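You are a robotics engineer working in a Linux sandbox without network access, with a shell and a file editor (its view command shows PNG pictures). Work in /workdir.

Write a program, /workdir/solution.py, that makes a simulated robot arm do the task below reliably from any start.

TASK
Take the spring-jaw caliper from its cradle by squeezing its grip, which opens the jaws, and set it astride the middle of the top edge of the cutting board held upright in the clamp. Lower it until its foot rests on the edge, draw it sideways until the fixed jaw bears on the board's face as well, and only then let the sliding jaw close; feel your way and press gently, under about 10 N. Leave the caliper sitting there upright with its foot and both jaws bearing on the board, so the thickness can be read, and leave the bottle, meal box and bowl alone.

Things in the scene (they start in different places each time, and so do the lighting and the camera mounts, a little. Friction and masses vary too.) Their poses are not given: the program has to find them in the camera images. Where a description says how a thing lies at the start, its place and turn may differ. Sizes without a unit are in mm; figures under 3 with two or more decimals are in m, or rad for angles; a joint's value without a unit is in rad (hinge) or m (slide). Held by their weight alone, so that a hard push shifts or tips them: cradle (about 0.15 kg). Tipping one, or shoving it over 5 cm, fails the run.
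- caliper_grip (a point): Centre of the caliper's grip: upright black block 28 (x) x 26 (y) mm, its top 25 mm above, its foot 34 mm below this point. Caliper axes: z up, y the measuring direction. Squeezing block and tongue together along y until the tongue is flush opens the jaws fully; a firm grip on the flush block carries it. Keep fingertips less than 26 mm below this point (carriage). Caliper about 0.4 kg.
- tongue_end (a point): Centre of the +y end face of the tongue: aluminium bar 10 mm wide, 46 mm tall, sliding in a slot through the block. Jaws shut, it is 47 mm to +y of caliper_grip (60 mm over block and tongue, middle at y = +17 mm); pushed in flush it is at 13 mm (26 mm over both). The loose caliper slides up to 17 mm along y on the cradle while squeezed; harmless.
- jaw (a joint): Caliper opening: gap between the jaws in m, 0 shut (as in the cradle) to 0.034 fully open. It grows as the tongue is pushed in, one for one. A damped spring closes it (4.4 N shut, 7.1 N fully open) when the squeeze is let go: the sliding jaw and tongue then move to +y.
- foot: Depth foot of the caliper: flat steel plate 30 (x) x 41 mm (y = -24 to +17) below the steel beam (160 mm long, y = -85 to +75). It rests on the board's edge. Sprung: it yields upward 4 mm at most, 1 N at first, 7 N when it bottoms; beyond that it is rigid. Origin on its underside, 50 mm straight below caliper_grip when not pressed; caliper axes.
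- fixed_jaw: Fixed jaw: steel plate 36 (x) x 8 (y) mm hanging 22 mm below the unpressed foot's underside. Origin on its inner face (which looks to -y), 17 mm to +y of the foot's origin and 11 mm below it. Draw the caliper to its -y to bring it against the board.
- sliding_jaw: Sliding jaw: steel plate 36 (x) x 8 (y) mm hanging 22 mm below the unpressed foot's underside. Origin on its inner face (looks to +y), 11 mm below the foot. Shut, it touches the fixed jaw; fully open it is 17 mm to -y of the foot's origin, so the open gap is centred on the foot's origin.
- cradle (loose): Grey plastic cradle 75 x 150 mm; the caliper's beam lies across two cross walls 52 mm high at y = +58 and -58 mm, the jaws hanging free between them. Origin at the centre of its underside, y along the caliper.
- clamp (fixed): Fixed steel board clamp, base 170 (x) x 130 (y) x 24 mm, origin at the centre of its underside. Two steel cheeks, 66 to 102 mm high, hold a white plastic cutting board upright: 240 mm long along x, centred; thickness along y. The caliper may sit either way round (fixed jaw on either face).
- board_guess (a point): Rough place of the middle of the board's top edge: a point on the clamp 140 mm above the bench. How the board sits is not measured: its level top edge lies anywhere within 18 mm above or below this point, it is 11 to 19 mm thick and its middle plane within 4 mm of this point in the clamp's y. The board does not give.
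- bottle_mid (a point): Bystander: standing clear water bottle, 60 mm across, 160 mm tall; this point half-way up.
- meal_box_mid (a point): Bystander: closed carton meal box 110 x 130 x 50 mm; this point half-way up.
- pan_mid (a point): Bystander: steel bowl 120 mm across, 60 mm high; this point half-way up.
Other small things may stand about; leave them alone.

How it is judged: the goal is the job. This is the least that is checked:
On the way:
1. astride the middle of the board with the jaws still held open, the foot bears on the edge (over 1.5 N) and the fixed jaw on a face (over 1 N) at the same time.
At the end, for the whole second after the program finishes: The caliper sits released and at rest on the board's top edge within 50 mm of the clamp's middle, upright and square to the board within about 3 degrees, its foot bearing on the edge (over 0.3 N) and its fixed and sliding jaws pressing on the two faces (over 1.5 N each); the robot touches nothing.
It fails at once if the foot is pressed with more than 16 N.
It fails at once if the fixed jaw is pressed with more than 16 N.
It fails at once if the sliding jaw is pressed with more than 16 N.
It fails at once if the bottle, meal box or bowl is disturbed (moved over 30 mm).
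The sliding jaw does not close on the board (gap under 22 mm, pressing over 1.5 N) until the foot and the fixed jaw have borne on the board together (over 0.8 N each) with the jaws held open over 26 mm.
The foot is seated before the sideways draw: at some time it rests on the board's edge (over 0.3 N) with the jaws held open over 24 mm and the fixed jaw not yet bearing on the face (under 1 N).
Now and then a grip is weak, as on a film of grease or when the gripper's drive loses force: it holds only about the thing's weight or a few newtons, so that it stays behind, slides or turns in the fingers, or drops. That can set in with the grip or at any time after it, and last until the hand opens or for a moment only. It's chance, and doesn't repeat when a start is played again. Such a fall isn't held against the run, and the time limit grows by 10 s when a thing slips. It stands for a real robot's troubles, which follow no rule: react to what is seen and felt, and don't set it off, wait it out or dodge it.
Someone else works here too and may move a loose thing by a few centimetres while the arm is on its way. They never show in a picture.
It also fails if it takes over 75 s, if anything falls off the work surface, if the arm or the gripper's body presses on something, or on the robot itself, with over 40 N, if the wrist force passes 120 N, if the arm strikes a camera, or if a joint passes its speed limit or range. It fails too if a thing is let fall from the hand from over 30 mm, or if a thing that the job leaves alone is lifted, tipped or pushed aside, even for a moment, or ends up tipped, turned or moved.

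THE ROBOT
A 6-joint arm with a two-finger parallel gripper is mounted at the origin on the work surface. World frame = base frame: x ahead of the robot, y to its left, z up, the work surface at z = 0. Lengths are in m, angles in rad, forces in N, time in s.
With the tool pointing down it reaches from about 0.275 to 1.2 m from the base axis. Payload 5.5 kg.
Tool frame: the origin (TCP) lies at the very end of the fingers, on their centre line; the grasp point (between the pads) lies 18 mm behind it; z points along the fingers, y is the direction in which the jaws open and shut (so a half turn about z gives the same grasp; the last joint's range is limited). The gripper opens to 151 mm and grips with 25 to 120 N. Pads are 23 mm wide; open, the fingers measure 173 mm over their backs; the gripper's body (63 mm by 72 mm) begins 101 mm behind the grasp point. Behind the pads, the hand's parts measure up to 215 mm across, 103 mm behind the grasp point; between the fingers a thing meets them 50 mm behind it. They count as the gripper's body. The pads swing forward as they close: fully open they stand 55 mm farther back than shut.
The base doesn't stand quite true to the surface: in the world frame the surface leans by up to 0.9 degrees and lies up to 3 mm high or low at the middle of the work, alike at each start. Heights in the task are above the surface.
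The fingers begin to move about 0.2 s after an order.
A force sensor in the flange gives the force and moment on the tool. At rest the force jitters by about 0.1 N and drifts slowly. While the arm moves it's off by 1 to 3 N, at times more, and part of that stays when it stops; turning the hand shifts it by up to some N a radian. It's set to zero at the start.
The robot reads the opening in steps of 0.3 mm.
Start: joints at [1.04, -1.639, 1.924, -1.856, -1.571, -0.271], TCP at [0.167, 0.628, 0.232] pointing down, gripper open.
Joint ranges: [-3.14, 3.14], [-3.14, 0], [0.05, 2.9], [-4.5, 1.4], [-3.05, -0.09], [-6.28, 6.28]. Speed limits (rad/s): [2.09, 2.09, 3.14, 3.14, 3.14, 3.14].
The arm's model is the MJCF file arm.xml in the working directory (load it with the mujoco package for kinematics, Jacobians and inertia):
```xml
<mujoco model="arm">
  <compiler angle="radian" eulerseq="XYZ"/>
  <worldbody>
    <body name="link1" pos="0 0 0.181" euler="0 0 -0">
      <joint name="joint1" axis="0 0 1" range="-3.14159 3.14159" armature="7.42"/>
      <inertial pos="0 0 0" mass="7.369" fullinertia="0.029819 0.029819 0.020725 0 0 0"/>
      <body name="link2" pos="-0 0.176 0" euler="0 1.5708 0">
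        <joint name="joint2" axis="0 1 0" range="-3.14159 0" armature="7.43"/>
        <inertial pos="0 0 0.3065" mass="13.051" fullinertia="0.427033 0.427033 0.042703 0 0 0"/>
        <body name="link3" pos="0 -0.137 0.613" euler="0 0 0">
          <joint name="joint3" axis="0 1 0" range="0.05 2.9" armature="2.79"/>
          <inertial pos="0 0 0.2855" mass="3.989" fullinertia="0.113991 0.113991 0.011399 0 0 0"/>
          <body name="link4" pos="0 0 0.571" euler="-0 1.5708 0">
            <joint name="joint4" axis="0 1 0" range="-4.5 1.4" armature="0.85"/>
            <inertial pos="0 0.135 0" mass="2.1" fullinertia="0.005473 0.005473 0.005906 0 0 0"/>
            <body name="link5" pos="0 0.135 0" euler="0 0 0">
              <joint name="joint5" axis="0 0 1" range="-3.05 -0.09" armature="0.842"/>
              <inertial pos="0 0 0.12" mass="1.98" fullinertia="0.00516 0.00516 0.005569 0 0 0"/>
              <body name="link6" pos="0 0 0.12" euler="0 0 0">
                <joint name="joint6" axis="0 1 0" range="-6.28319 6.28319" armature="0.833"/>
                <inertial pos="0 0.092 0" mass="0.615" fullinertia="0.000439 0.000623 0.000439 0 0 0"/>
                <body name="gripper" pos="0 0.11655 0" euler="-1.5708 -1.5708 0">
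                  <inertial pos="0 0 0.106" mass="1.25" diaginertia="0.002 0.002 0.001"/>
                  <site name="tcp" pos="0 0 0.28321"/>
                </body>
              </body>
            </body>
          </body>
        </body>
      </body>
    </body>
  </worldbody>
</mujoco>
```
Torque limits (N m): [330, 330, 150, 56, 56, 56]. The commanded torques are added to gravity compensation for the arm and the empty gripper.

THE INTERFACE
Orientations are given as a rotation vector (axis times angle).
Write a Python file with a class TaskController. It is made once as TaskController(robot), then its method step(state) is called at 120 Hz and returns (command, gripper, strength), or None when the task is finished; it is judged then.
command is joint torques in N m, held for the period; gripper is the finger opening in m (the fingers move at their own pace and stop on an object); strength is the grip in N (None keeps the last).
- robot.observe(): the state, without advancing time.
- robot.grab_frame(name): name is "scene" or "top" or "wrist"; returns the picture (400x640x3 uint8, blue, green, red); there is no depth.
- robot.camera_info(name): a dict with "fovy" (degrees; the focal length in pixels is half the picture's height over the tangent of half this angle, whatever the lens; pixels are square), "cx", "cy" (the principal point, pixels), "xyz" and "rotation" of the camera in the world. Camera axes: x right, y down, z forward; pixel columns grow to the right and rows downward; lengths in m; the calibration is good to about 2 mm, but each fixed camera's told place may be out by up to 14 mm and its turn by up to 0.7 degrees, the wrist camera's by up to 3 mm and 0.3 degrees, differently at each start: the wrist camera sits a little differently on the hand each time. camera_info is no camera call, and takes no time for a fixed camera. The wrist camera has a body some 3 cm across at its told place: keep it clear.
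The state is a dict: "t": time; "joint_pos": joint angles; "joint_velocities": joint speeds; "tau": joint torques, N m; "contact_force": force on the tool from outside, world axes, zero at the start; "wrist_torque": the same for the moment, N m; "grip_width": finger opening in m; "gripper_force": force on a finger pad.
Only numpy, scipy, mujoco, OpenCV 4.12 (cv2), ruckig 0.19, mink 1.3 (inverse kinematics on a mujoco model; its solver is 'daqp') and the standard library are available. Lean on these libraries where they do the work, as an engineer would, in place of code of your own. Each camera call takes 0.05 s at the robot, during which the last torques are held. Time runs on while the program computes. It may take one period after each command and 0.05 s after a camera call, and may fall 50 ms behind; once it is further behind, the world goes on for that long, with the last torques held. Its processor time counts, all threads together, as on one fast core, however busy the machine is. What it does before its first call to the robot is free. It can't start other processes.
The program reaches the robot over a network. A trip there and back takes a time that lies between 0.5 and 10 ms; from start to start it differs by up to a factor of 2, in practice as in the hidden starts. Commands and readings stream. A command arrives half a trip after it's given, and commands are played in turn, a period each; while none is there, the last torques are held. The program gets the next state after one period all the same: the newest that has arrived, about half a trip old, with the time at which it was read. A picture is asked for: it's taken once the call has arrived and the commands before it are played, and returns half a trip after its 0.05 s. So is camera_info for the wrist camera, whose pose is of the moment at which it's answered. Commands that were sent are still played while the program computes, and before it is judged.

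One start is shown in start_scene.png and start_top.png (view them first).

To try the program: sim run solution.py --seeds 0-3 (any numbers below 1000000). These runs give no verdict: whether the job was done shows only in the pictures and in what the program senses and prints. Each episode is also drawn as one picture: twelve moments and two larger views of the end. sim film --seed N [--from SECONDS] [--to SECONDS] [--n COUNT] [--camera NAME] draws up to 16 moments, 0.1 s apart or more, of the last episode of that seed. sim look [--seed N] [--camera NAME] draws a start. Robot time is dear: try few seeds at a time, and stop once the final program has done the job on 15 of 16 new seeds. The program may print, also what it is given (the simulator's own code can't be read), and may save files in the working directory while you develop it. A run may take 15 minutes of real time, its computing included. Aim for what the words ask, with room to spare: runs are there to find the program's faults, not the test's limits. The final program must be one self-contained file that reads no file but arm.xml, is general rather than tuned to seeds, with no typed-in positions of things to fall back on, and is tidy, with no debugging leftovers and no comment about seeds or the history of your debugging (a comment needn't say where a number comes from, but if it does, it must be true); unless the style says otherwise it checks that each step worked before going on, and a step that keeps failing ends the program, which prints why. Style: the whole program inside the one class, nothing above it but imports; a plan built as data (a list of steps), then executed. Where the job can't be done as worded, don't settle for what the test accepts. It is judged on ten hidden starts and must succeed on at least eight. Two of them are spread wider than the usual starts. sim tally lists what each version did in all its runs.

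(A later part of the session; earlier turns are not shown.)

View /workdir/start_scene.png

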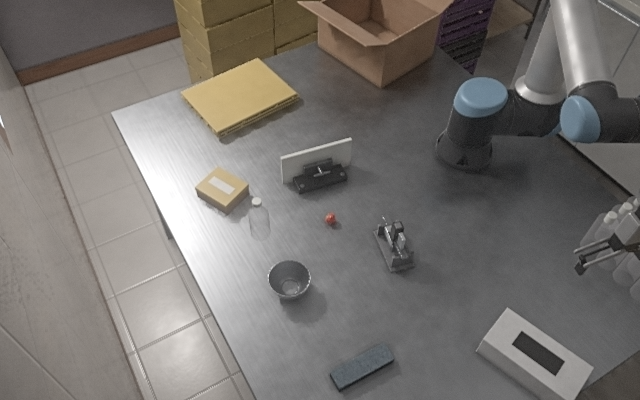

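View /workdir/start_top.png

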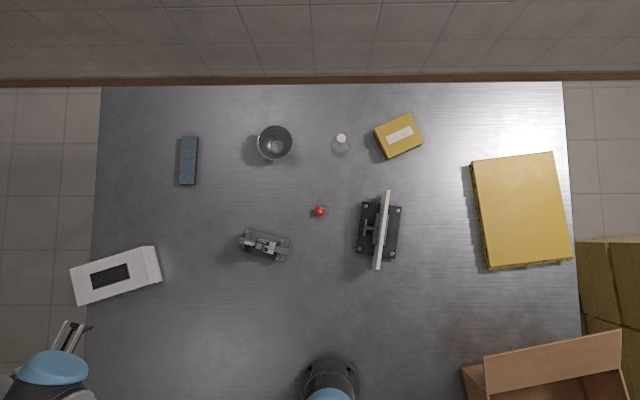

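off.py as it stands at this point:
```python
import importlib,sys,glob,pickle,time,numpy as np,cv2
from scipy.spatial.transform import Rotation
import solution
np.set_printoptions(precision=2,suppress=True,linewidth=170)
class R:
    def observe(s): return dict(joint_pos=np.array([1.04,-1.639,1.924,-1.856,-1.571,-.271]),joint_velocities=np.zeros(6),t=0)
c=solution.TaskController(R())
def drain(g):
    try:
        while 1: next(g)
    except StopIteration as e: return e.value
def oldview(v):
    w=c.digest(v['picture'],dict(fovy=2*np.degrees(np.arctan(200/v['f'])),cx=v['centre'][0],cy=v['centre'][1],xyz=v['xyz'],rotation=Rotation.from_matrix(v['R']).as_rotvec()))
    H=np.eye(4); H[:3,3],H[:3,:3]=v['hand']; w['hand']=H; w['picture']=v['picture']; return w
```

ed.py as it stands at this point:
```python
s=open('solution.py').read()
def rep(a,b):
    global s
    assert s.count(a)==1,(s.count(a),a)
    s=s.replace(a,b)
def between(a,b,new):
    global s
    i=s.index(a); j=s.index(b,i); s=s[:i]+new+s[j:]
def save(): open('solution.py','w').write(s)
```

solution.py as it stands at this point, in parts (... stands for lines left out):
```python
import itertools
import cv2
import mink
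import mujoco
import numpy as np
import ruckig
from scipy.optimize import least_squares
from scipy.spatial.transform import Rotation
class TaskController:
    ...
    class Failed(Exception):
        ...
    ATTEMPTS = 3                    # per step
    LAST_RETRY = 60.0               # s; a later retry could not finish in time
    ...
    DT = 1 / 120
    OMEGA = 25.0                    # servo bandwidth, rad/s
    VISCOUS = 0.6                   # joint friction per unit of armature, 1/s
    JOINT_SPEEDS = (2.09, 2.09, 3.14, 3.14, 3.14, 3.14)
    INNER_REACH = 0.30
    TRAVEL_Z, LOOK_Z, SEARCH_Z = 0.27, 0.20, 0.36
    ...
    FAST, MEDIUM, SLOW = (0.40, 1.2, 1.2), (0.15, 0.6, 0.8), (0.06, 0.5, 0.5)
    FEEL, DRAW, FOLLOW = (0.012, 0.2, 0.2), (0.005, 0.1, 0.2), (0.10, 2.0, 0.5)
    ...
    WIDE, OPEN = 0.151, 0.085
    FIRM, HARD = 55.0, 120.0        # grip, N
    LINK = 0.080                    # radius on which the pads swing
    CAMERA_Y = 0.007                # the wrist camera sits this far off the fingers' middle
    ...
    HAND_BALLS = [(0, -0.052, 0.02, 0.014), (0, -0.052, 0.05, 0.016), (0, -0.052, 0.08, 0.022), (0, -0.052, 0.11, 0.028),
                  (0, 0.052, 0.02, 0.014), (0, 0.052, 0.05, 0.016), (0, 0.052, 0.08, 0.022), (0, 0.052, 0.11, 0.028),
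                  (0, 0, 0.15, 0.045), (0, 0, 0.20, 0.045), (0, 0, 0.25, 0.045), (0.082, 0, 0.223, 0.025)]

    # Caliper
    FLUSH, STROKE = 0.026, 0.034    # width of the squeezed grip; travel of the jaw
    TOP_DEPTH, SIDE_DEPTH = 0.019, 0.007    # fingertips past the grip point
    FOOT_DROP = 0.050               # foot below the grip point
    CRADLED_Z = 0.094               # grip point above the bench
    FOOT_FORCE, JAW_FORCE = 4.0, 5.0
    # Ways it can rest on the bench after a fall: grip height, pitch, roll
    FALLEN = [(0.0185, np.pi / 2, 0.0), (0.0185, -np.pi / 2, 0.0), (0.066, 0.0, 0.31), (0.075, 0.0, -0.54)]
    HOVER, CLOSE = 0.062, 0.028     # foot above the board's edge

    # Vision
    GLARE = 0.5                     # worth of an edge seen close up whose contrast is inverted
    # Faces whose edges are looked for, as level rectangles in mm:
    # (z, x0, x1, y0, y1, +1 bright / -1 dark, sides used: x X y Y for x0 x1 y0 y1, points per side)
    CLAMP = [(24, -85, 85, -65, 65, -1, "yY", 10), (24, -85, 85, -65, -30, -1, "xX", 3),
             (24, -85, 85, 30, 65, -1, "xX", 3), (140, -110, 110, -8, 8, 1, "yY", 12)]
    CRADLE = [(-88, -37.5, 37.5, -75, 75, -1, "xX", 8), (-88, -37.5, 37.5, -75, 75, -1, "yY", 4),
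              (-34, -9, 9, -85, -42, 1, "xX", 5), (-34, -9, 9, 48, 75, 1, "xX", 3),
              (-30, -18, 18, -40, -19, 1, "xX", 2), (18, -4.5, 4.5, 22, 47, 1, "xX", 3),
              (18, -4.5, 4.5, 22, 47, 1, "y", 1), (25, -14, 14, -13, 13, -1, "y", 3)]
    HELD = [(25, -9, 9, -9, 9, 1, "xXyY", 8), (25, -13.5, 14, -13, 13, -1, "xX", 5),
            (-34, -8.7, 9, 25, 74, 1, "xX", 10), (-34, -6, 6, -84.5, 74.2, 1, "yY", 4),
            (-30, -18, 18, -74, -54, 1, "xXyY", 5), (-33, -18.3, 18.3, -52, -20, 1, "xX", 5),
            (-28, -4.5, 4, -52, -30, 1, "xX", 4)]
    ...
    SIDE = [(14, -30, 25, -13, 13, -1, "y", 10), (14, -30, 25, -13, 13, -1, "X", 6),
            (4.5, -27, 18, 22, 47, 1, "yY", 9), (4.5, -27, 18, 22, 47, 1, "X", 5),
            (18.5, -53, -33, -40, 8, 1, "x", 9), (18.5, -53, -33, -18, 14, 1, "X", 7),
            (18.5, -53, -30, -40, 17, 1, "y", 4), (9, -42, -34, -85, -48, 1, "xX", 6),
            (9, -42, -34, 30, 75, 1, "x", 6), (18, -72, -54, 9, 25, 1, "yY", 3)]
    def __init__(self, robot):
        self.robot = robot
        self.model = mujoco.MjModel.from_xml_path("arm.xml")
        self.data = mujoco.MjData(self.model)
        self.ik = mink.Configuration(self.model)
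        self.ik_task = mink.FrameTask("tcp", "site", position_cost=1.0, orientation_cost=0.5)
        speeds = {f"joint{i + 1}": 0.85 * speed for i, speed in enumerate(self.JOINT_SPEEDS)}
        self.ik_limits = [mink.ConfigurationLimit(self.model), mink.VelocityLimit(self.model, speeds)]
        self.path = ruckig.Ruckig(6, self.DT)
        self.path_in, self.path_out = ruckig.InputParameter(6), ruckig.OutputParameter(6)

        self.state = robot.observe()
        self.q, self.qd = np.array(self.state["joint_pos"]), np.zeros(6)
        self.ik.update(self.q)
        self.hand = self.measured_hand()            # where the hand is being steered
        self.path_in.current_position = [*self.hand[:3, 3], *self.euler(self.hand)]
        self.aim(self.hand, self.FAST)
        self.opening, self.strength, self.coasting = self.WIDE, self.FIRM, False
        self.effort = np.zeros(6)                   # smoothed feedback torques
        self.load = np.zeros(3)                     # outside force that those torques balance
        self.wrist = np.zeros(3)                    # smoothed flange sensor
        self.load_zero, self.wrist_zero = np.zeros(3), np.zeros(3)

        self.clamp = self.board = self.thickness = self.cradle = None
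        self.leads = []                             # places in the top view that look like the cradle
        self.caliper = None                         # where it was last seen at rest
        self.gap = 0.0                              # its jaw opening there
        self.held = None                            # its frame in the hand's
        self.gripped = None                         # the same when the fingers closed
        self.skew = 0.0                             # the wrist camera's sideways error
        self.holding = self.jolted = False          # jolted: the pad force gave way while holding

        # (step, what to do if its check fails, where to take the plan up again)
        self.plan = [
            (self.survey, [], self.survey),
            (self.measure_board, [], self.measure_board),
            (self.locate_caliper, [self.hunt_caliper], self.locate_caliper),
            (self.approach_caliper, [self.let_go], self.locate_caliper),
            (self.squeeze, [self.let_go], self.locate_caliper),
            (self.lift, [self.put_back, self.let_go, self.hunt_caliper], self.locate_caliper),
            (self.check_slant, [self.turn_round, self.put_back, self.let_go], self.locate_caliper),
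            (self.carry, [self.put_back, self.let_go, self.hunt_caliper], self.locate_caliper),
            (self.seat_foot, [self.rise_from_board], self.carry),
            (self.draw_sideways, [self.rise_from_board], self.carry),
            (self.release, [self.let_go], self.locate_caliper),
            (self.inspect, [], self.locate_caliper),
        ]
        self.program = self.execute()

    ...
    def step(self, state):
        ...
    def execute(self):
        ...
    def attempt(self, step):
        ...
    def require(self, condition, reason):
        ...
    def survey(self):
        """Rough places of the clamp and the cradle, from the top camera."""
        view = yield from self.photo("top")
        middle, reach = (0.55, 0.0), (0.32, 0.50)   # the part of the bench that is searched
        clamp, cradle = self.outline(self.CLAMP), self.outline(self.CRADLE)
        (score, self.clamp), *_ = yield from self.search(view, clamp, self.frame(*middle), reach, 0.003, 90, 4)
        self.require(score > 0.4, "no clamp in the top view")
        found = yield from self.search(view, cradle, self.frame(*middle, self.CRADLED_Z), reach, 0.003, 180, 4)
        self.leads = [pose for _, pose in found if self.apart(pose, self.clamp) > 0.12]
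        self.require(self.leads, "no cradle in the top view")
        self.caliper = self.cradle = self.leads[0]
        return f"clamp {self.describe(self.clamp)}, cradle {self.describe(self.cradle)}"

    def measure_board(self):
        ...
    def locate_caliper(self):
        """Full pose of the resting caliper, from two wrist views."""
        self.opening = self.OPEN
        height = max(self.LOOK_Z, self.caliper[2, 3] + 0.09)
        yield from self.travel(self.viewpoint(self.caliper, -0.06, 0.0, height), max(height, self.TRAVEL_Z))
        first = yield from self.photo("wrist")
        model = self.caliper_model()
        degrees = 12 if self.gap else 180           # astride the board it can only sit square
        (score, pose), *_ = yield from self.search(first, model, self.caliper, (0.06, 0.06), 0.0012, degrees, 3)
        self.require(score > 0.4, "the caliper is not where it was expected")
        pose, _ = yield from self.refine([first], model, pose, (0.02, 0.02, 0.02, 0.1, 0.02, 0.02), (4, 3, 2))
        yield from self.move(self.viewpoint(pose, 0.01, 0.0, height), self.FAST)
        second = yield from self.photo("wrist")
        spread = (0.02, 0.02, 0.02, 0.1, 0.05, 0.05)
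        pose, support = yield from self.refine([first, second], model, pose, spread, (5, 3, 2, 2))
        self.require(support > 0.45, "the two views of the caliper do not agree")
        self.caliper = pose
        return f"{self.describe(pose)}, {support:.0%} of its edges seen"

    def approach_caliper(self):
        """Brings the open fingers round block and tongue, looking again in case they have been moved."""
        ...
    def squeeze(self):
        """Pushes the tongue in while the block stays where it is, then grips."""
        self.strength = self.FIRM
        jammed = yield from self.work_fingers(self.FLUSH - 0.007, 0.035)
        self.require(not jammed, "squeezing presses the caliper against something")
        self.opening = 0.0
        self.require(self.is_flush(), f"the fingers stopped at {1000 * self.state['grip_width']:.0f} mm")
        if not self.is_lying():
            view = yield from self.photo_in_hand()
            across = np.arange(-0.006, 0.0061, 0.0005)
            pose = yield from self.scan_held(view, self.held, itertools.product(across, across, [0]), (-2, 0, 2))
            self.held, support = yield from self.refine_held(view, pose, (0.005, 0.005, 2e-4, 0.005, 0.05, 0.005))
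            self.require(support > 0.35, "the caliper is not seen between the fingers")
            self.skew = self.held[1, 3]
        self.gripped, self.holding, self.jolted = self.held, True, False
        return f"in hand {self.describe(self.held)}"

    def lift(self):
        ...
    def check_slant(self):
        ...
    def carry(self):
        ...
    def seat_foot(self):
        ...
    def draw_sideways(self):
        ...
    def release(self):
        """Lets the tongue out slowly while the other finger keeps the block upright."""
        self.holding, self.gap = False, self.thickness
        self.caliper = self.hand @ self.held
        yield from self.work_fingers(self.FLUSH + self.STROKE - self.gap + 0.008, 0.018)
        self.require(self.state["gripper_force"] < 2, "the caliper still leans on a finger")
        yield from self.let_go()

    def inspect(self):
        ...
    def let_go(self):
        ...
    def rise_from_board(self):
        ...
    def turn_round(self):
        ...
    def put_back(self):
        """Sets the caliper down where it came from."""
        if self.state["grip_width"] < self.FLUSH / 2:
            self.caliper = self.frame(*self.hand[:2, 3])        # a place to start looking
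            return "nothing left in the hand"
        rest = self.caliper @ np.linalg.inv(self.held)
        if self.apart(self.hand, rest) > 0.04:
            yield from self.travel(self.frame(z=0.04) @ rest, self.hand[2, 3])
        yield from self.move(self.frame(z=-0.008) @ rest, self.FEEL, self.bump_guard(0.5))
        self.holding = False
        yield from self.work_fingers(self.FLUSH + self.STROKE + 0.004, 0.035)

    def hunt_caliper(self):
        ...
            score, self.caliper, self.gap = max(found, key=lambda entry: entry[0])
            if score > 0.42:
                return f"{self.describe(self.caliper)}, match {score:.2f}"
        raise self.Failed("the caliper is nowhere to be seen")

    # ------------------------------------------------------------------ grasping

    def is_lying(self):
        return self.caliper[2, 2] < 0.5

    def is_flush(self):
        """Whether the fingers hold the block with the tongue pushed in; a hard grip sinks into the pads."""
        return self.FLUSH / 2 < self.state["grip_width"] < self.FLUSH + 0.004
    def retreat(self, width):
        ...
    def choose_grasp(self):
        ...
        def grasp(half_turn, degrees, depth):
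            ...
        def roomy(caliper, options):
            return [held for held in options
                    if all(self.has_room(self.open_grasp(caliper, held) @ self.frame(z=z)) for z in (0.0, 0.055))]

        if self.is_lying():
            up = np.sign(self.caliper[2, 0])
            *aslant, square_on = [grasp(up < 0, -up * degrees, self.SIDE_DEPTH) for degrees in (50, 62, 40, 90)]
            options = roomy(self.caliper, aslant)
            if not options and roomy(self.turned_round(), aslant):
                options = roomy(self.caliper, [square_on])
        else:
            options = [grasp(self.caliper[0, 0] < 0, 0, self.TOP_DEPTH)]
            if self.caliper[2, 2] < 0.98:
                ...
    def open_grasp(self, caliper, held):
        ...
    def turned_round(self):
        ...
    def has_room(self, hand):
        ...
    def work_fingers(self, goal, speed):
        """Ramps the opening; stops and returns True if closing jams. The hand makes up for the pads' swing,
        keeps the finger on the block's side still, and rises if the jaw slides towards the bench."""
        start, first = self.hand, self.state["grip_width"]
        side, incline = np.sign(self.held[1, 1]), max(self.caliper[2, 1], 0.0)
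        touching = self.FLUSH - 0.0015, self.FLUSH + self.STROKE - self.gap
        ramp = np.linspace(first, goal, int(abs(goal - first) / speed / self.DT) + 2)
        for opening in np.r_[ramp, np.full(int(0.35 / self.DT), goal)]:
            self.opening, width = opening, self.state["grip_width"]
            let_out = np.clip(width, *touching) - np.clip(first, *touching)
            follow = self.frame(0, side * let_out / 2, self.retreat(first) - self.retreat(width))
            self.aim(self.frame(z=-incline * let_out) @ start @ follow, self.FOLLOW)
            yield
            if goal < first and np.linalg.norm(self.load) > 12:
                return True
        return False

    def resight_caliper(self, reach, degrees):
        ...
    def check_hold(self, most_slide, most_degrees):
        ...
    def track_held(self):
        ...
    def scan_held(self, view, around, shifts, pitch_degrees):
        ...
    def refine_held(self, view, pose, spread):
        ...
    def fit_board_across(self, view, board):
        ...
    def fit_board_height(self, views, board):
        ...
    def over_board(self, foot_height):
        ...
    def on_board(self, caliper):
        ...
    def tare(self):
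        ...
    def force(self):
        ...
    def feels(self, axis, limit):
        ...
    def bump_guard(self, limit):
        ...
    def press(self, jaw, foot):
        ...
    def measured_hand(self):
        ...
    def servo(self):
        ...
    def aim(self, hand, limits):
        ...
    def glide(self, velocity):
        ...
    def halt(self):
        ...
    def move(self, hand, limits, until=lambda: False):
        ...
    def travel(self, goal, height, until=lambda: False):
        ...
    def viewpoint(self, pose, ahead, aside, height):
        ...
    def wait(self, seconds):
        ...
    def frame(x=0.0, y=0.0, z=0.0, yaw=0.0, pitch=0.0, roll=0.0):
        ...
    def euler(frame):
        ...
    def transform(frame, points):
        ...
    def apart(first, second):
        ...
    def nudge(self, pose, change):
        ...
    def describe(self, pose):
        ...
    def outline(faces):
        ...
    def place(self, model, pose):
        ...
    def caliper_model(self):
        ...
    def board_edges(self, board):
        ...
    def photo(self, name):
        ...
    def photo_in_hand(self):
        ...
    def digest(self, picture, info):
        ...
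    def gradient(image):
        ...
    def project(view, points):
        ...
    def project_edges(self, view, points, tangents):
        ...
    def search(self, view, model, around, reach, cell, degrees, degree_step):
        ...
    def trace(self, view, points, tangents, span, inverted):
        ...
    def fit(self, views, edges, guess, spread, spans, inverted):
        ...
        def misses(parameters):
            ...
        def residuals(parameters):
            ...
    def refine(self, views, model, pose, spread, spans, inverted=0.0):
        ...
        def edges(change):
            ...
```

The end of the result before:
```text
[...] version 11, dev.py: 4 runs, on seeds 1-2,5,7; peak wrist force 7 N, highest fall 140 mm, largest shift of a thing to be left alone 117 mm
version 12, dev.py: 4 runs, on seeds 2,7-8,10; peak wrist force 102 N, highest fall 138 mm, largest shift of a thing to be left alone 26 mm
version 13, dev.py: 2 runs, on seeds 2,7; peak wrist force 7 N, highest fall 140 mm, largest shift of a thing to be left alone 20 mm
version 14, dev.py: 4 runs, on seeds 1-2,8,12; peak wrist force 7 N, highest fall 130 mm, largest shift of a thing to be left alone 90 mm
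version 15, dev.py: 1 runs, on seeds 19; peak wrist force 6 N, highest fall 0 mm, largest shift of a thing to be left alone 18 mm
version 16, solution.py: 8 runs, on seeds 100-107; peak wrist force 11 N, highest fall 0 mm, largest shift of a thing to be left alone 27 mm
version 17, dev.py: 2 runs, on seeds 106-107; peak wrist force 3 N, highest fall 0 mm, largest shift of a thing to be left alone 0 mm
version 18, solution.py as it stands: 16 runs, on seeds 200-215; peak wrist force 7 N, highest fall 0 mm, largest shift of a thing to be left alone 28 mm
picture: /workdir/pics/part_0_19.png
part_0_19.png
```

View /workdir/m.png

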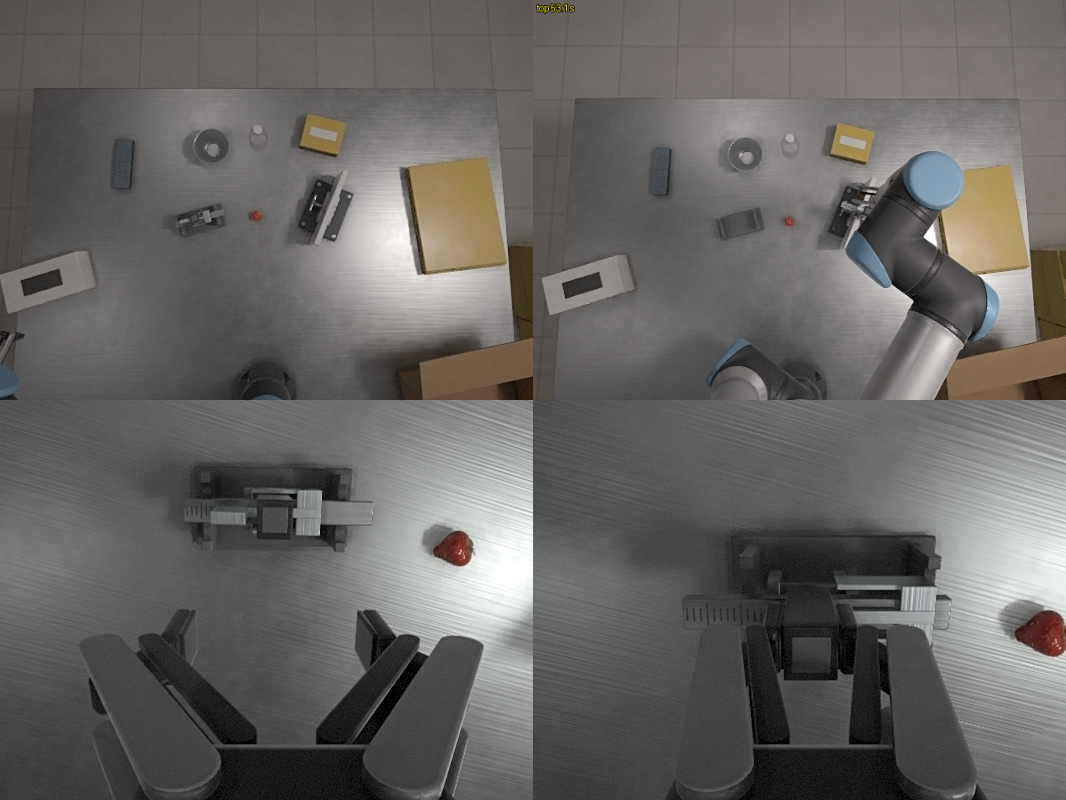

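```bash
cd /workdir; cat > t8.py <<'E'
from off import *
def rect(v,T,z,cell=.00025,W=900,H=400):
    a,b=-T[:3,1]*cell,-T[:3,0]*cell
    o=T[:3,3]+[0,0,z]-a*W/2-b*H/2-v['camera'][:3,3]
    im=cv2.warpPerspective(v['picture'],v['K']@v['camera'][:3,:3].T@np.column_stack([a,b,o]),(W,H),flags=cv2.INTER_CUBIC|cv2.WARP_INVERSE_MAP)
    im=cv2.convertScaleAbs(im,alpha=1.7)
    for i in range(10,900,40): cv2.line(im,(i,0),(i,30),(0,255,255)); cv2.putText(im,str((450-i)//4),(i-8,42),0,.35,(0,255,255))
    return im
out=[]
log,views,fits=pickle.load(open(sorted(glob.glob('old/run_*'))[0],'rb')); V=[oldview(v) for v in views]
T=c.frame(.5446,-.2172,.093,.131); out+=[rect(V[4],T,-.042),rect(V[6],T,-.042),rect(V[7],T,-.042),rect(V[9],T,-.042)]
log,views,fits=pickle.load(open('d/run_1799222856485_1500.pkl','rb')); V=[dict(c.digest(v['picture'],v['info']),picture=v['picture']) for v in views]
T=c.frame(.5434,.2153,.0959,np.radians(14.9)); out+=[rect(V[k],T,-.042) for k in (4,7,8,9)]
cv2.imwrite('m.png',np.hstack([np.vstack(out[:4]),np.vstack(out[4:])]))
for f in sorted(glob.glob('d/run_*')):
    log=pickle.load(open(f,'rb'))[0]
    L=[l for l in log if l['t']<15 and .0255<l['grip_width']<.062 and l['t']>9]
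    if not L: continue
    w=np.array([l['grip_width'] for l in L])*1e3; F=np.array([l['load']@c.frame(yaw=l['pose'][3])[:3,1] for l in L])
    print(f[-8:],np.interp([58,54,50,46,42,38,34,30],w[::-1],F[::-1]).round(1))
E
python t8.py | head -14
```

View /workdir/m.png

```text
0933.pkl [-0.5 -0.5 -0.2 -0.4 -0.2 -0.   1.5  1.7]
9859.pkl [0.4 0.2 0.3 0.2 0.6 1.6 1.9 1.9]
5742.pkl [-0.1 -0.3 -0.   1.8  1.9  2.1  2.1  1.8]
9534.pkl [-0.2 -0.2 -0.1 -0.3 -0.1  0.5  1.4  1.4]
5742.pkl [-0.2 -0.6 -0.2  1.7  2.   2.1  2.2  2.1]
8416.pkl [ 0.4 -0.2  0.4  1.5  1.7  1.7  1.8  1.8]
0614.pkl [-0.8 -0.7 -0.4 -0.5  0.1  1.2  1.5  1.4]
7871.pkl [0.1 0.1 0.1 0.1 0.1 0.1 0.1 0.1]
0272.pkl [ 0.  -0.4 -0.2 -0.3 -0.4  0.4  1.2  1.3]
3822.pkl [0. 0. 0. 0. 0. 0. 0. 0.]
3822.pkl [ 0.2 -0.1  0.1 -0.1  0.6  1.5  1.5  1.5]
1327.pkl [ 0.  -0.5 -0.1 -0.1  0.   1.   1.2  1.5]
0614.pkl [-0.9 -1.  -0.5 -0.7 -0.2  1.2  1.6  1.6]
7767.pkl [-0.4 -0.8 -0.6 -0.7  0.2  1.3  1.7  1.5]
```

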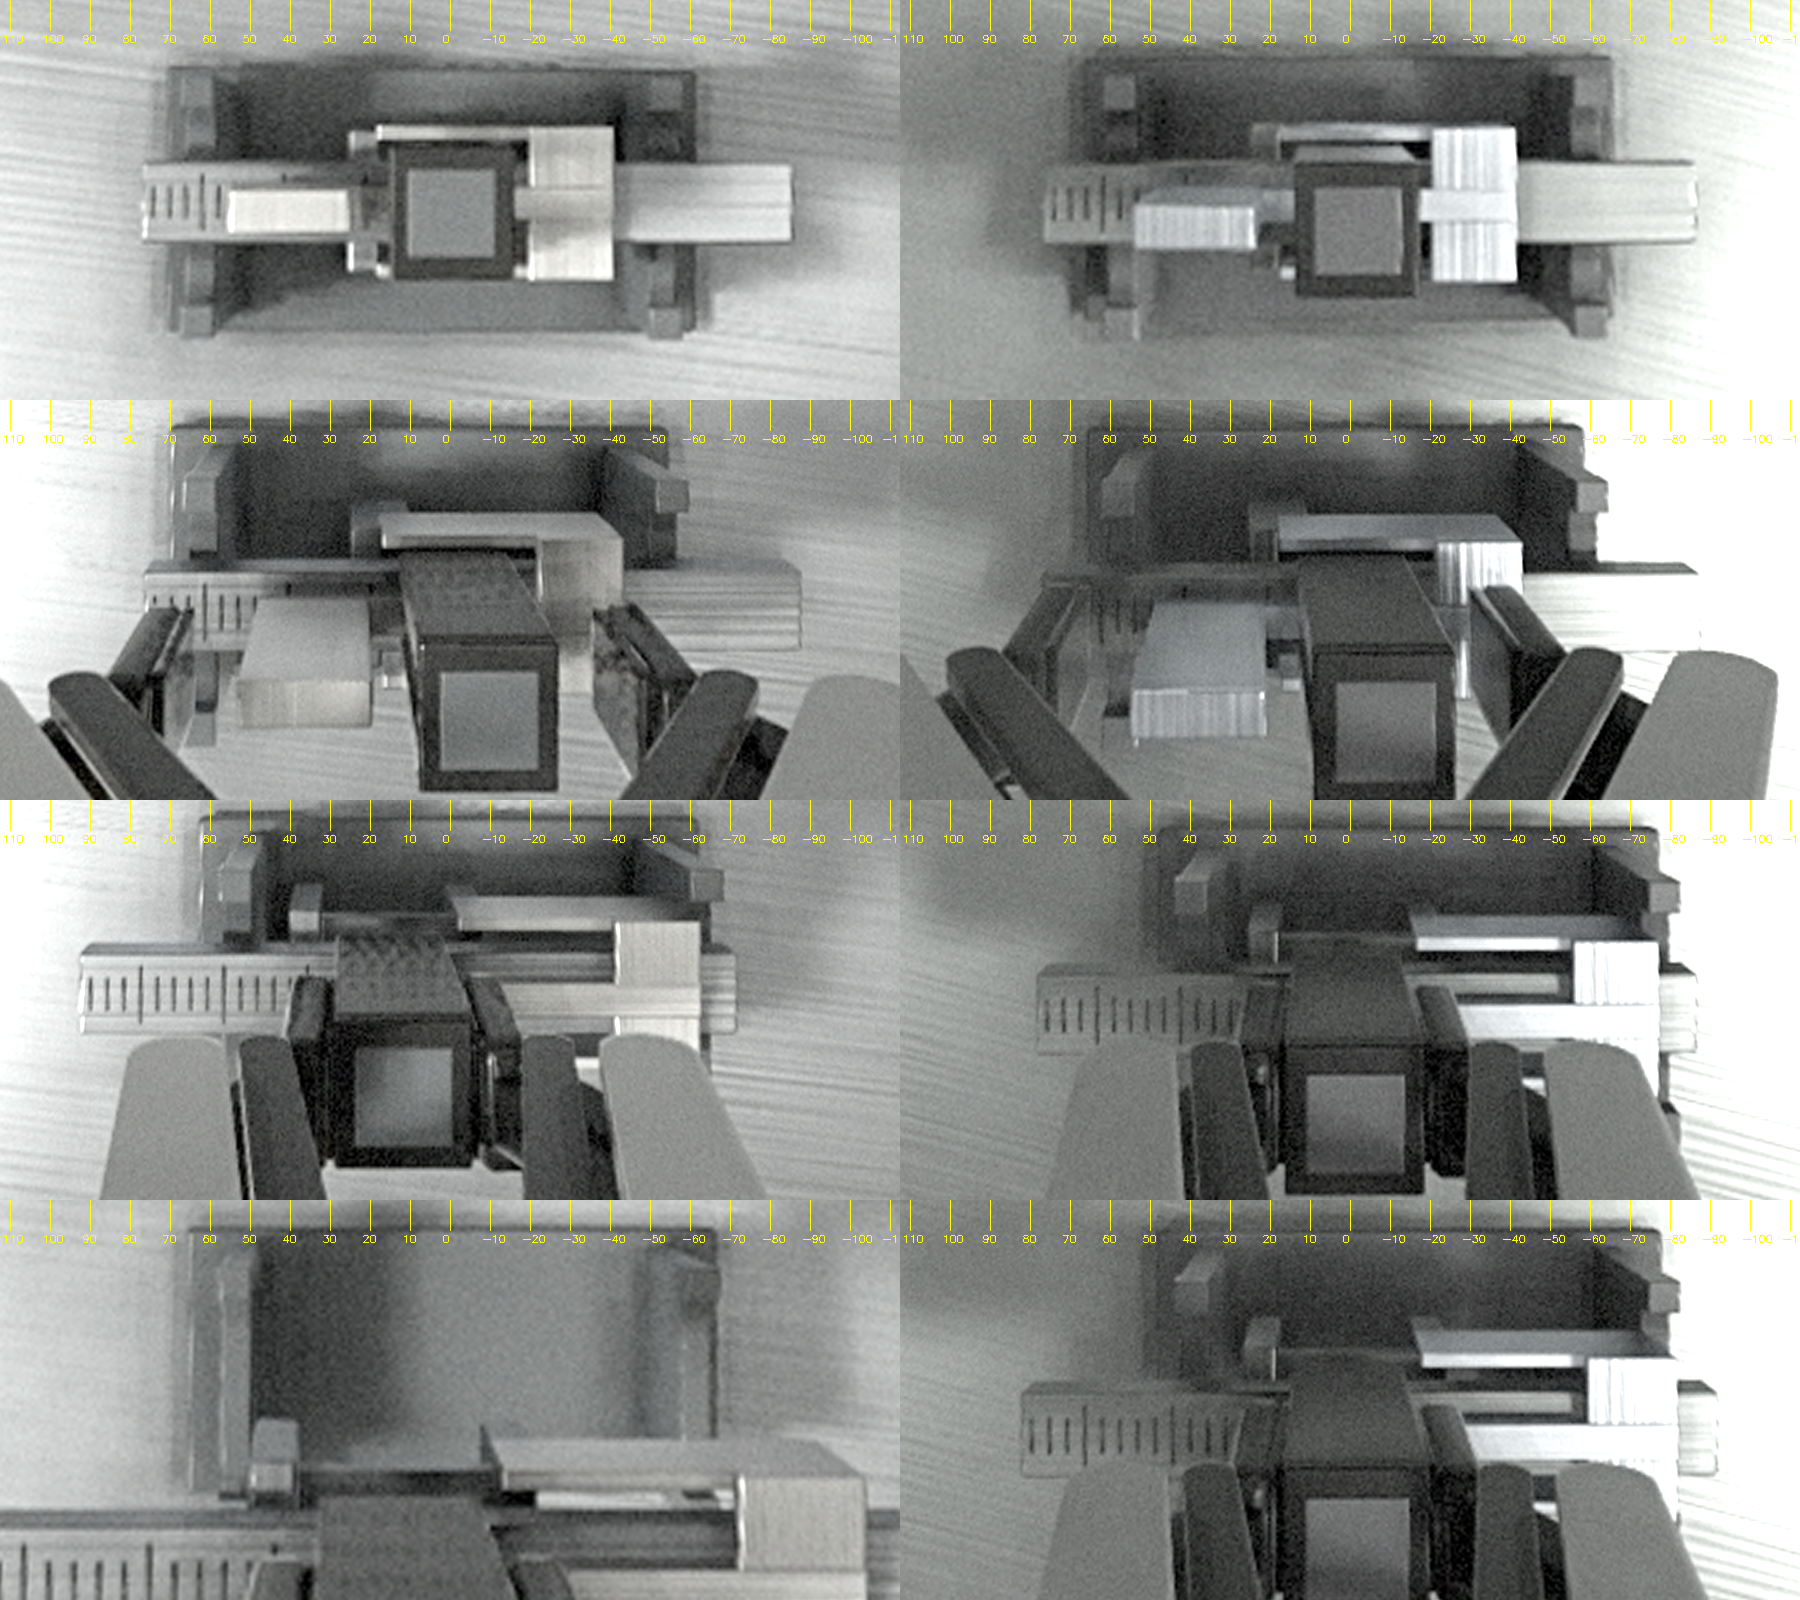

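```bash
cd /workdir; cat > t9.py <<'E'
from off import *
seen=set()
M={'base':[(-88,-37.5,37.5,-75,75,-1,'xX',8),(-88,-37.5,-12,-75,75,-1,'yY',5),(-88,12,37.5,-75,75,-1,'yY',5)],
   'wall':[(-42,x0,x0+14,y-4,y+4,1,'yY',4) for x0 in(-28,14) for y in(-58,58)],
   'post':[(-32,x0,x0+8,y-4,y+4,1,'yY',3) for x0 in(-33,25) for y in(-58,58)]}
M['both']=M['base']+M['wall']+M['post']
for f in sorted(glob.glob('d/run_*')):
    log,views,fits=pickle.load(open(f,'rb'))
    L=[l for l in log if l['t']<15 and .0255<l['grip_width']<.062 and l['t']>9]
    if len(L)<60 or f[-8:] in seen or len(views)<8: continue
    seen.add(f[-8:])
    w=np.array([l['grip_width'] for l in L])*1e3; F=np.array([l['load']@c.frame(yaw=l['pose'][3])[:3,1] for l in L])
    if F.max()<1: continue
    on=w[np.argmax((F>.65*F[-10:].mean())&(w<54))]
    V=[c.digest(v['picture'],v['info']) for v in views[4:6]]; c.gap=0; h=views[4]['hand']; c.caliper=c.frame(*(h@c.frame(.06))[:2,3],.094); m=c.caliper_model()
    (s,p),*_=drain(c.search(V[0],m,c.caliper,(.06,.06),.0012,180,3)); p,s=drain(c.refine(V,m,p,(0.02,0.02,0.02,0.1,0.05,0.05),(5,3,2,2)))
    o='%s force-derived %.1f |'%(f[-8:],60-on-14-4)
    for k,faces in M.items():
        for v in V:
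            (s,q),*_=drain(c.search(v,c.outline(faces),p,(.03,.03),.001,0,1)); d=(np.linalg.inv(q)@p)[:2,3]*1e3; o+=' %s %4.0f,%4.0f (%.2f)'%(k[0],*d,s)
    print(o)
E
python t9.py
```

```text
0933.pkl force-derived 7.3 | b   -1,   6 (0.60) b   13,   6 (0.40) w    4,   6 (0.42) w    5,   5 (0.28) p   -4,   5 (0.46) p   -4,   5 (0.34) b   -1,   5 (0.38) b   -5,   5 (0.29)
9859.pkl force-derived 2.5 | b   -2,   5 (0.72) b   11,   5 (0.47) w   -9,   5 (0.35) w   -1,  17 (0.33) p   -1,   4 (0.38) p    8,   3 (0.22) b   -2,   5 (0.43) b  -17,   3 (0.19)
5742.pkl force-derived -4.9 | b    2,  10 (0.43) b    1,  -5 (0.48) w   -5,  -5 (0.45) w   -5,  -5 (0.39) p    1,  -6 (0.45) p  -13, -21 (0.22) b    2,  -5 (0.36) b    1,  -5 (0.31)
9534.pkl force-derived 5.8 | b   -0,   5 (0.49) b   -3,   4 (0.37) w   -5,   6 (0.35) w    7,  15 (0.28) p    2,   5 (0.22) p   12,  15 (0.18) b   -2,   5 (0.28) b   -2,   5 (0.18)
8416.pkl force-derived -5.5 | b    0,  -4 (0.47) b   13,  -5 (0.39) w   -3,  -5 (0.46) w   -5,  -5 (0.40) p    2,  -5 (0.36) p    3,  -5 (0.27) b    0,  -4 (0.34) b   -1,  -5 (0.26)
0614.pkl force-derived 3.1 | b   -3,   1 (0.51) b    4,   1 (0.40) w   -8,   1 (0.30) w   10,  -8 (0.24) p   -1,  -0 (0.45) p    2,  -0 (0.23) b   -2,   0 (0.35) b    4, -13 (0.16)
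7871.pkl force-derived -10.0 | b    0,  -1 (0.56) b    1,   0 (0.48) w    0, -19 (0.29) w   -4, -19 (0.30) p    2,  -2 (0.33) p    4,   0 (0.31) b   -1,  -0 (0.27) b    0, -19 (0.19)
0272.pkl force-derived 6.1 | b    1,  19 (0.41) b   13,   6 (0.32) w    5,   5 (0.39) w   -4,   6 (0.34) p   -0,   6 (0.35) p   -0,   5 (0.41) b    1,   5 (0.35) b   -3,   5 (0.24)
3822.pkl force-derived -1.4 | b    3,   3 (0.40) b   12,   3 (0.40) w   -4,   2 (0.44) w   -9,   2 (0.31) p   -2,   1 (0.26) p   10,   2 (0.28) b   -2,   1 (0.30) b   -6,  -5 (0.19)
1327.pkl force-derived 3.1 | b    0,   4 (0.43) b    2,   4 (0.33) w   -4,   4 (0.48) w   -3,   5 (0.30) p    3,   3 (0.42) p   10,   3 (0.43) b   -1,   4 (0.37) b    2,   3 (0.24)
7767.pkl force-derived 3.4 | b    5,   2 (0.50) b   16,   2 (0.37) w    8,   1 (0.31) w   10,   1 (0.25) p   -0,   1 (0.40) p    1,   1 (0.47) b    4,   1 (0.27) b   13,   2 (0.25)
7276.pkl force-derived -0.2 | b    2,   0 (0.57) b    4,   1 (0.46) w   -6,   1 (0.34) w   -4,  13 (0.32) p    2,   0 (0.40) p  -14,  10 (0.28) b    2,   0 (0.35) b   -3, -19 (0.19)
0672.pkl force-derived 7.3 | b    2,   5 (0.46) b    2,   5 (0.39) w   -2,   5 (0.58) w   -4,   6 (0.47) p    2,   4 (0.41) p    6,   5 (0.19) b    1,   5 (0.46) b    1,   5 (0.30)
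2118.pkl force-derived -0.2 | b   -1,  -2 (0.58) b   13,  -3 (0.38) w   -0, -19 (0.31) w    5,   5 (0.22) p    1,   7 (0.17) p   28, -23 (0.25) b   -1,  -2 (0.29) b    3,  -0 (0.17)
1500.pkl force-derived 3.1 | b    1,   1 (0.52) b    6,   0 (0.41) w   -4,   1 (0.38) w   -5,   1 (0.38) p    2,   3 (0.22) p   16, -35 (0.24) b    0,   1 (0.32) b   -3,   1 (0.24)
```

```bash
cd /workdir; python - <<'E'
from ed import *
rep("    CRADLE = [(-88","    LOADED_CRADLE = [(-88")
import ed,re
i=ed.s.index("    LOADED_CRADLE"); j=ed.s.index("    HELD =")
ed.s=ed.s[:i]+'''    CRADLED = [(-88, -37.5, 37.5, -75, 75, -1, "xX", 8), (-88, -37.5, 37.5, -75, 75, -1, "yY", 4),
               (-34, -9, 9, -85, -42, 1, "xX", 5), (-34, -9, 9, 48, 75, 1, "xX", 3),
               (-30, -18, 18, -40, -19, 1, "xX", 2), (18, -4.5, 4.5, 22, 47, 1, "xX", 3),
               (18, -4.5, 4.5, 22, 47, 1, "y", 1), (25, -14, 14, -13, 13, -1, "y", 3)]
    CRADLE = [(-88, -37.5, 37.5, -75, 75, -1, "xX", 8),
              *[(-88, x, x + 25.5, -75, 75, -1, "yY", 5) for x in (-37.5, 12)],
              *[(-42, x, x + 14, y - 4, y + 4, 1, "yY", 4) for x in (-28, 14) for y in (-58, 58)],
              *[(-32, x, x + 8, y - 4, y + 4, 1, "yY", 3) for x in (-33, 25) for y in (-58, 58)]]
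'''+ed.s[j:]
rep("self.outline(self.CLAMP), self.outline(self.CRADLE)","self.outline(self.CLAMP), self.outline(self.CRADLED)")
rep("    FOOT_FORCE, JAW","    OPEN_PLACE = 0.022              # the grip's y in the cradle at which the open caliper clears both walls\n    FOOT_FORCE, JAW")
rep("        self.held = None  ","        self.slide = 0.0                            # how far it is to slide along its y while squeezed\n        self.held = None  ")
rep('''"the two views of the caliper do not agree")
        self.caliper = pose
''','''"the two views of the caliper do not agree")
        self.caliper, self.slide = pose, 0.0
        if self.is_upright() and not self.gap:
            (_, self.cradle), *_ = yield from self.search(first, self.outline(self.CRADLE), pose, (0.03, 0.03), 0.001, 0, 1)
            self.slide = np.clip(self.OPEN_PLACE - (np.linalg.inv(self.cradle) @ pose)[1, 3], 0.0, 0.028)
''')
rep("            if self.caliper[2, 2] < 0.98:","            if not self.is_upright():")
rep("    def is_lying(self):","    def is_upright(self):\n        return self.caliper[2, 2] > 0.98\n\n    def is_lying(self):")
rep('"""Pushes the tongue in while the block stays where it is, then grips."""','"""Pushes the tongue in, slowly and without shoving the cradle, then grips."""')
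rep("self.holding, self.gap = False, self.thickness","self.holding, self.gap, self.slide = False, self.thickness, 0.0")
rep("        rest = self.caliper @ np.linalg.inv(self.held)","        rest = self.caliper @ self.frame(y=self.slide) @ np.linalg.inv(self.held)")
rep("keeps the finger on the block's side still, and rises","lets the block move by no more than its planned slide, and rises")
rep('''            follow = self.frame(0, side * let_out / 2, self.retreat(first) - self.retreat(width))
''','''            sideways = side * let_out * (0.5 - self.slide / self.STROKE)
            follow = self.frame(0, sideways, self.retreat(first) - self.retreat(width))
''')
save()
E
awk 'length>125{print FNR": "length}' solution.py; cat solution.py dev.txt > dev.py; sim run dev.py --seeds 17,16 | grep -v ': ok'; (cat solution.py dev.txt slip.txt; echo "MODE=0;DZ=.013;PITCH=0") > dev2.py; sim run dev2.py --seeds 18 | grep -v survey; sim tally | tail -2
```

```text
548: 126
seed 17: ran (31.51 s, 0.15 s of it while the program computed)
  peaks (forces smoothed over 0.04 s; joint_speed as a share of its limit): {'wrist_N': 7.37, 'joint_speed': 0.44}
  printed:
    d/run_1799223342485_5742.pkl
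      0.6 s  survey: clamp at [523. 216.   0.] mm, heading -6.0, tilt 0.0, cradle at [ 469. -249.   94.] mm, heading 8.0, tilt 0.0
      5.1 s  measure_board: at [537.7 207.1 145.9] mm, heading -6.9, tilt 0.0, 18.9 mm thick, 100% of its edges seen
      9.0 s  locate_caliper: at [ 488.9 -262.2   92.2] mm, heading 7.0, tilt 0.5, 96% of its edges seen
     14.1 s  squeeze: in hand at [ 0.2 -0.  20.1] mm, heading 0.1, tilt 0.1
     14.9 s  lift: weight 4.5 N, slid 0.0 mm
     17.8 s  carry: slid 0.0 mm in the fingers
     22.6 s  seat_foot: foot at -0.4 mm, pressing 4.1 N
     25.3 s  draw_sideways: drawn 9.2 mm, jaw 5.1 N, foot 3.8 N
     30.1 s  inspect: off the ideal seat by [ 0.  -0.5  1.3] mm, [ 0.2 -0.1  0.1] degrees
    Done: the caliper sits on the board.
seed 16: ran (31.94 s, 0.13 s of it while the program computed)
  peaks (forces smoothed over 0.04 s; joint_speed as a share of its limit): {'wrist_N': 7.1, 'joint_speed': 0.5}
  printed:
    d/run_1799223342484_9534.pkl
      0.6 s  survey: clamp at [ 604. -129.    0.] mm, heading -6.0, tilt 0.0, cradle at [418. 300.  94.] mm, heading 48.0, tilt 0.0
      5.8 s  measure_board: at [ 614.2 -119.7  145. ] mm, heading -7.8, tilt 0.0, 16.3 mm thick, 99% of its edges seen
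      9.1 s  locate_caliper: at [426.5 307.6  98.2] mm, heading 49.1, tilt 0.6, 83% of its edges seen
     14.1 s  squeeze: in hand at [ 0.2 -0.2 20.1] mm, heading 0.0, tilt 0.5
     14.9 s  lift: weight 4.2 N, slid 0.0 mm
     17.9 s  carry: slid 0.0 mm in the fingers
     22.7 s  seat_foot: foot at 0.2 mm, pressing 3.9 N
     25.6 s  draw_sideways: drawn 10.5 mm, jaw 5.1 N, foot 3.9 N
     30.5 s  inspect: off the ideal seat by [ 0.1 -0.3  1.8] mm, [-0.   0.2  0.2] degrees
    Done: the caliper sits on the board.
seed 16 drawn, picture: /workdir/pics/film_76_16.png
seed 17 drawn, picture: /workdir/pics/film_76_17.png
2 run
seed 18: ran (49.61 s, 0.29 s of it while the program computed)
  peaks (forces smoothed over 0.04 s; joint_speed as a share of its limit): {'wrist_N': 7.22, 'joint_speed': 0.6}
  printed:
    d/run_1799223376438_8416.pkl
      6.1 s  measure_board: at [ 459.4 -270.6  145.2] mm, heading -21.5, tilt 0.0, 17.9 mm thick, 96% of its edges seen
      9.7 s  locate_caliper: at [458.8 233.6  97.3] mm, heading 25.1, tilt 1.1, 83% of its edges seen
    staged 0
     12.7 s  approach_caliper: ok
     15.2 s  squeeze: in hand at [-0.1 -1.2  7.1] mm, heading 0.0, tilt 0.4
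     16.0 s  lift: FAILED, it slid 11 mm in the fingers
     18.8 s  put_back: ok
     20.0 s  let_go: ok
     23.9 s  hunt_caliper: at [456.7 233.5  94. ] mm, heading 24.0, tilt 0.0, match 0.66
     26.8 s  locate_caliper: at [458.8 233.2  97.6] mm, heading 25.1, tilt 1.2, 81% of its edges seen
     29.5 s  approach_caliper: ok
     32.0 s  squeeze: in hand at [ 0.1 -1.2 20.1] mm, heading 0.0, tilt 0.3
     32.8 s  lift: weight 4.4 N, slid 0.0 mm
     32.8 s  check_slant: ok
     35.9 s  carry: slid 0.0 mm in the fingers
     40.6 s  seat_foot: foot at 0.7 mm, pressing 4.0 N
     43.3 s  draw_sideways: drawn 9.7 mm, jaw 5.1 N, foot 4.0 N
     46.4 s  release: ok
     48.1 s  inspect: off the ideal seat by [-0.1  0.1  2.5] mm, [-0.4  0.2  1.1] degrees
    Done: the caliper sits on the board.
seed 18 drawn, picture: /workdir/pics/film_77_18.png
1 run
version 20, dev2.py: 1 runs, on seeds 18; peak wrist force 7 N, highest fall 0 mm, largest shift of a thing to be left alone 0 mm
The program as it stands hasn't run.
```

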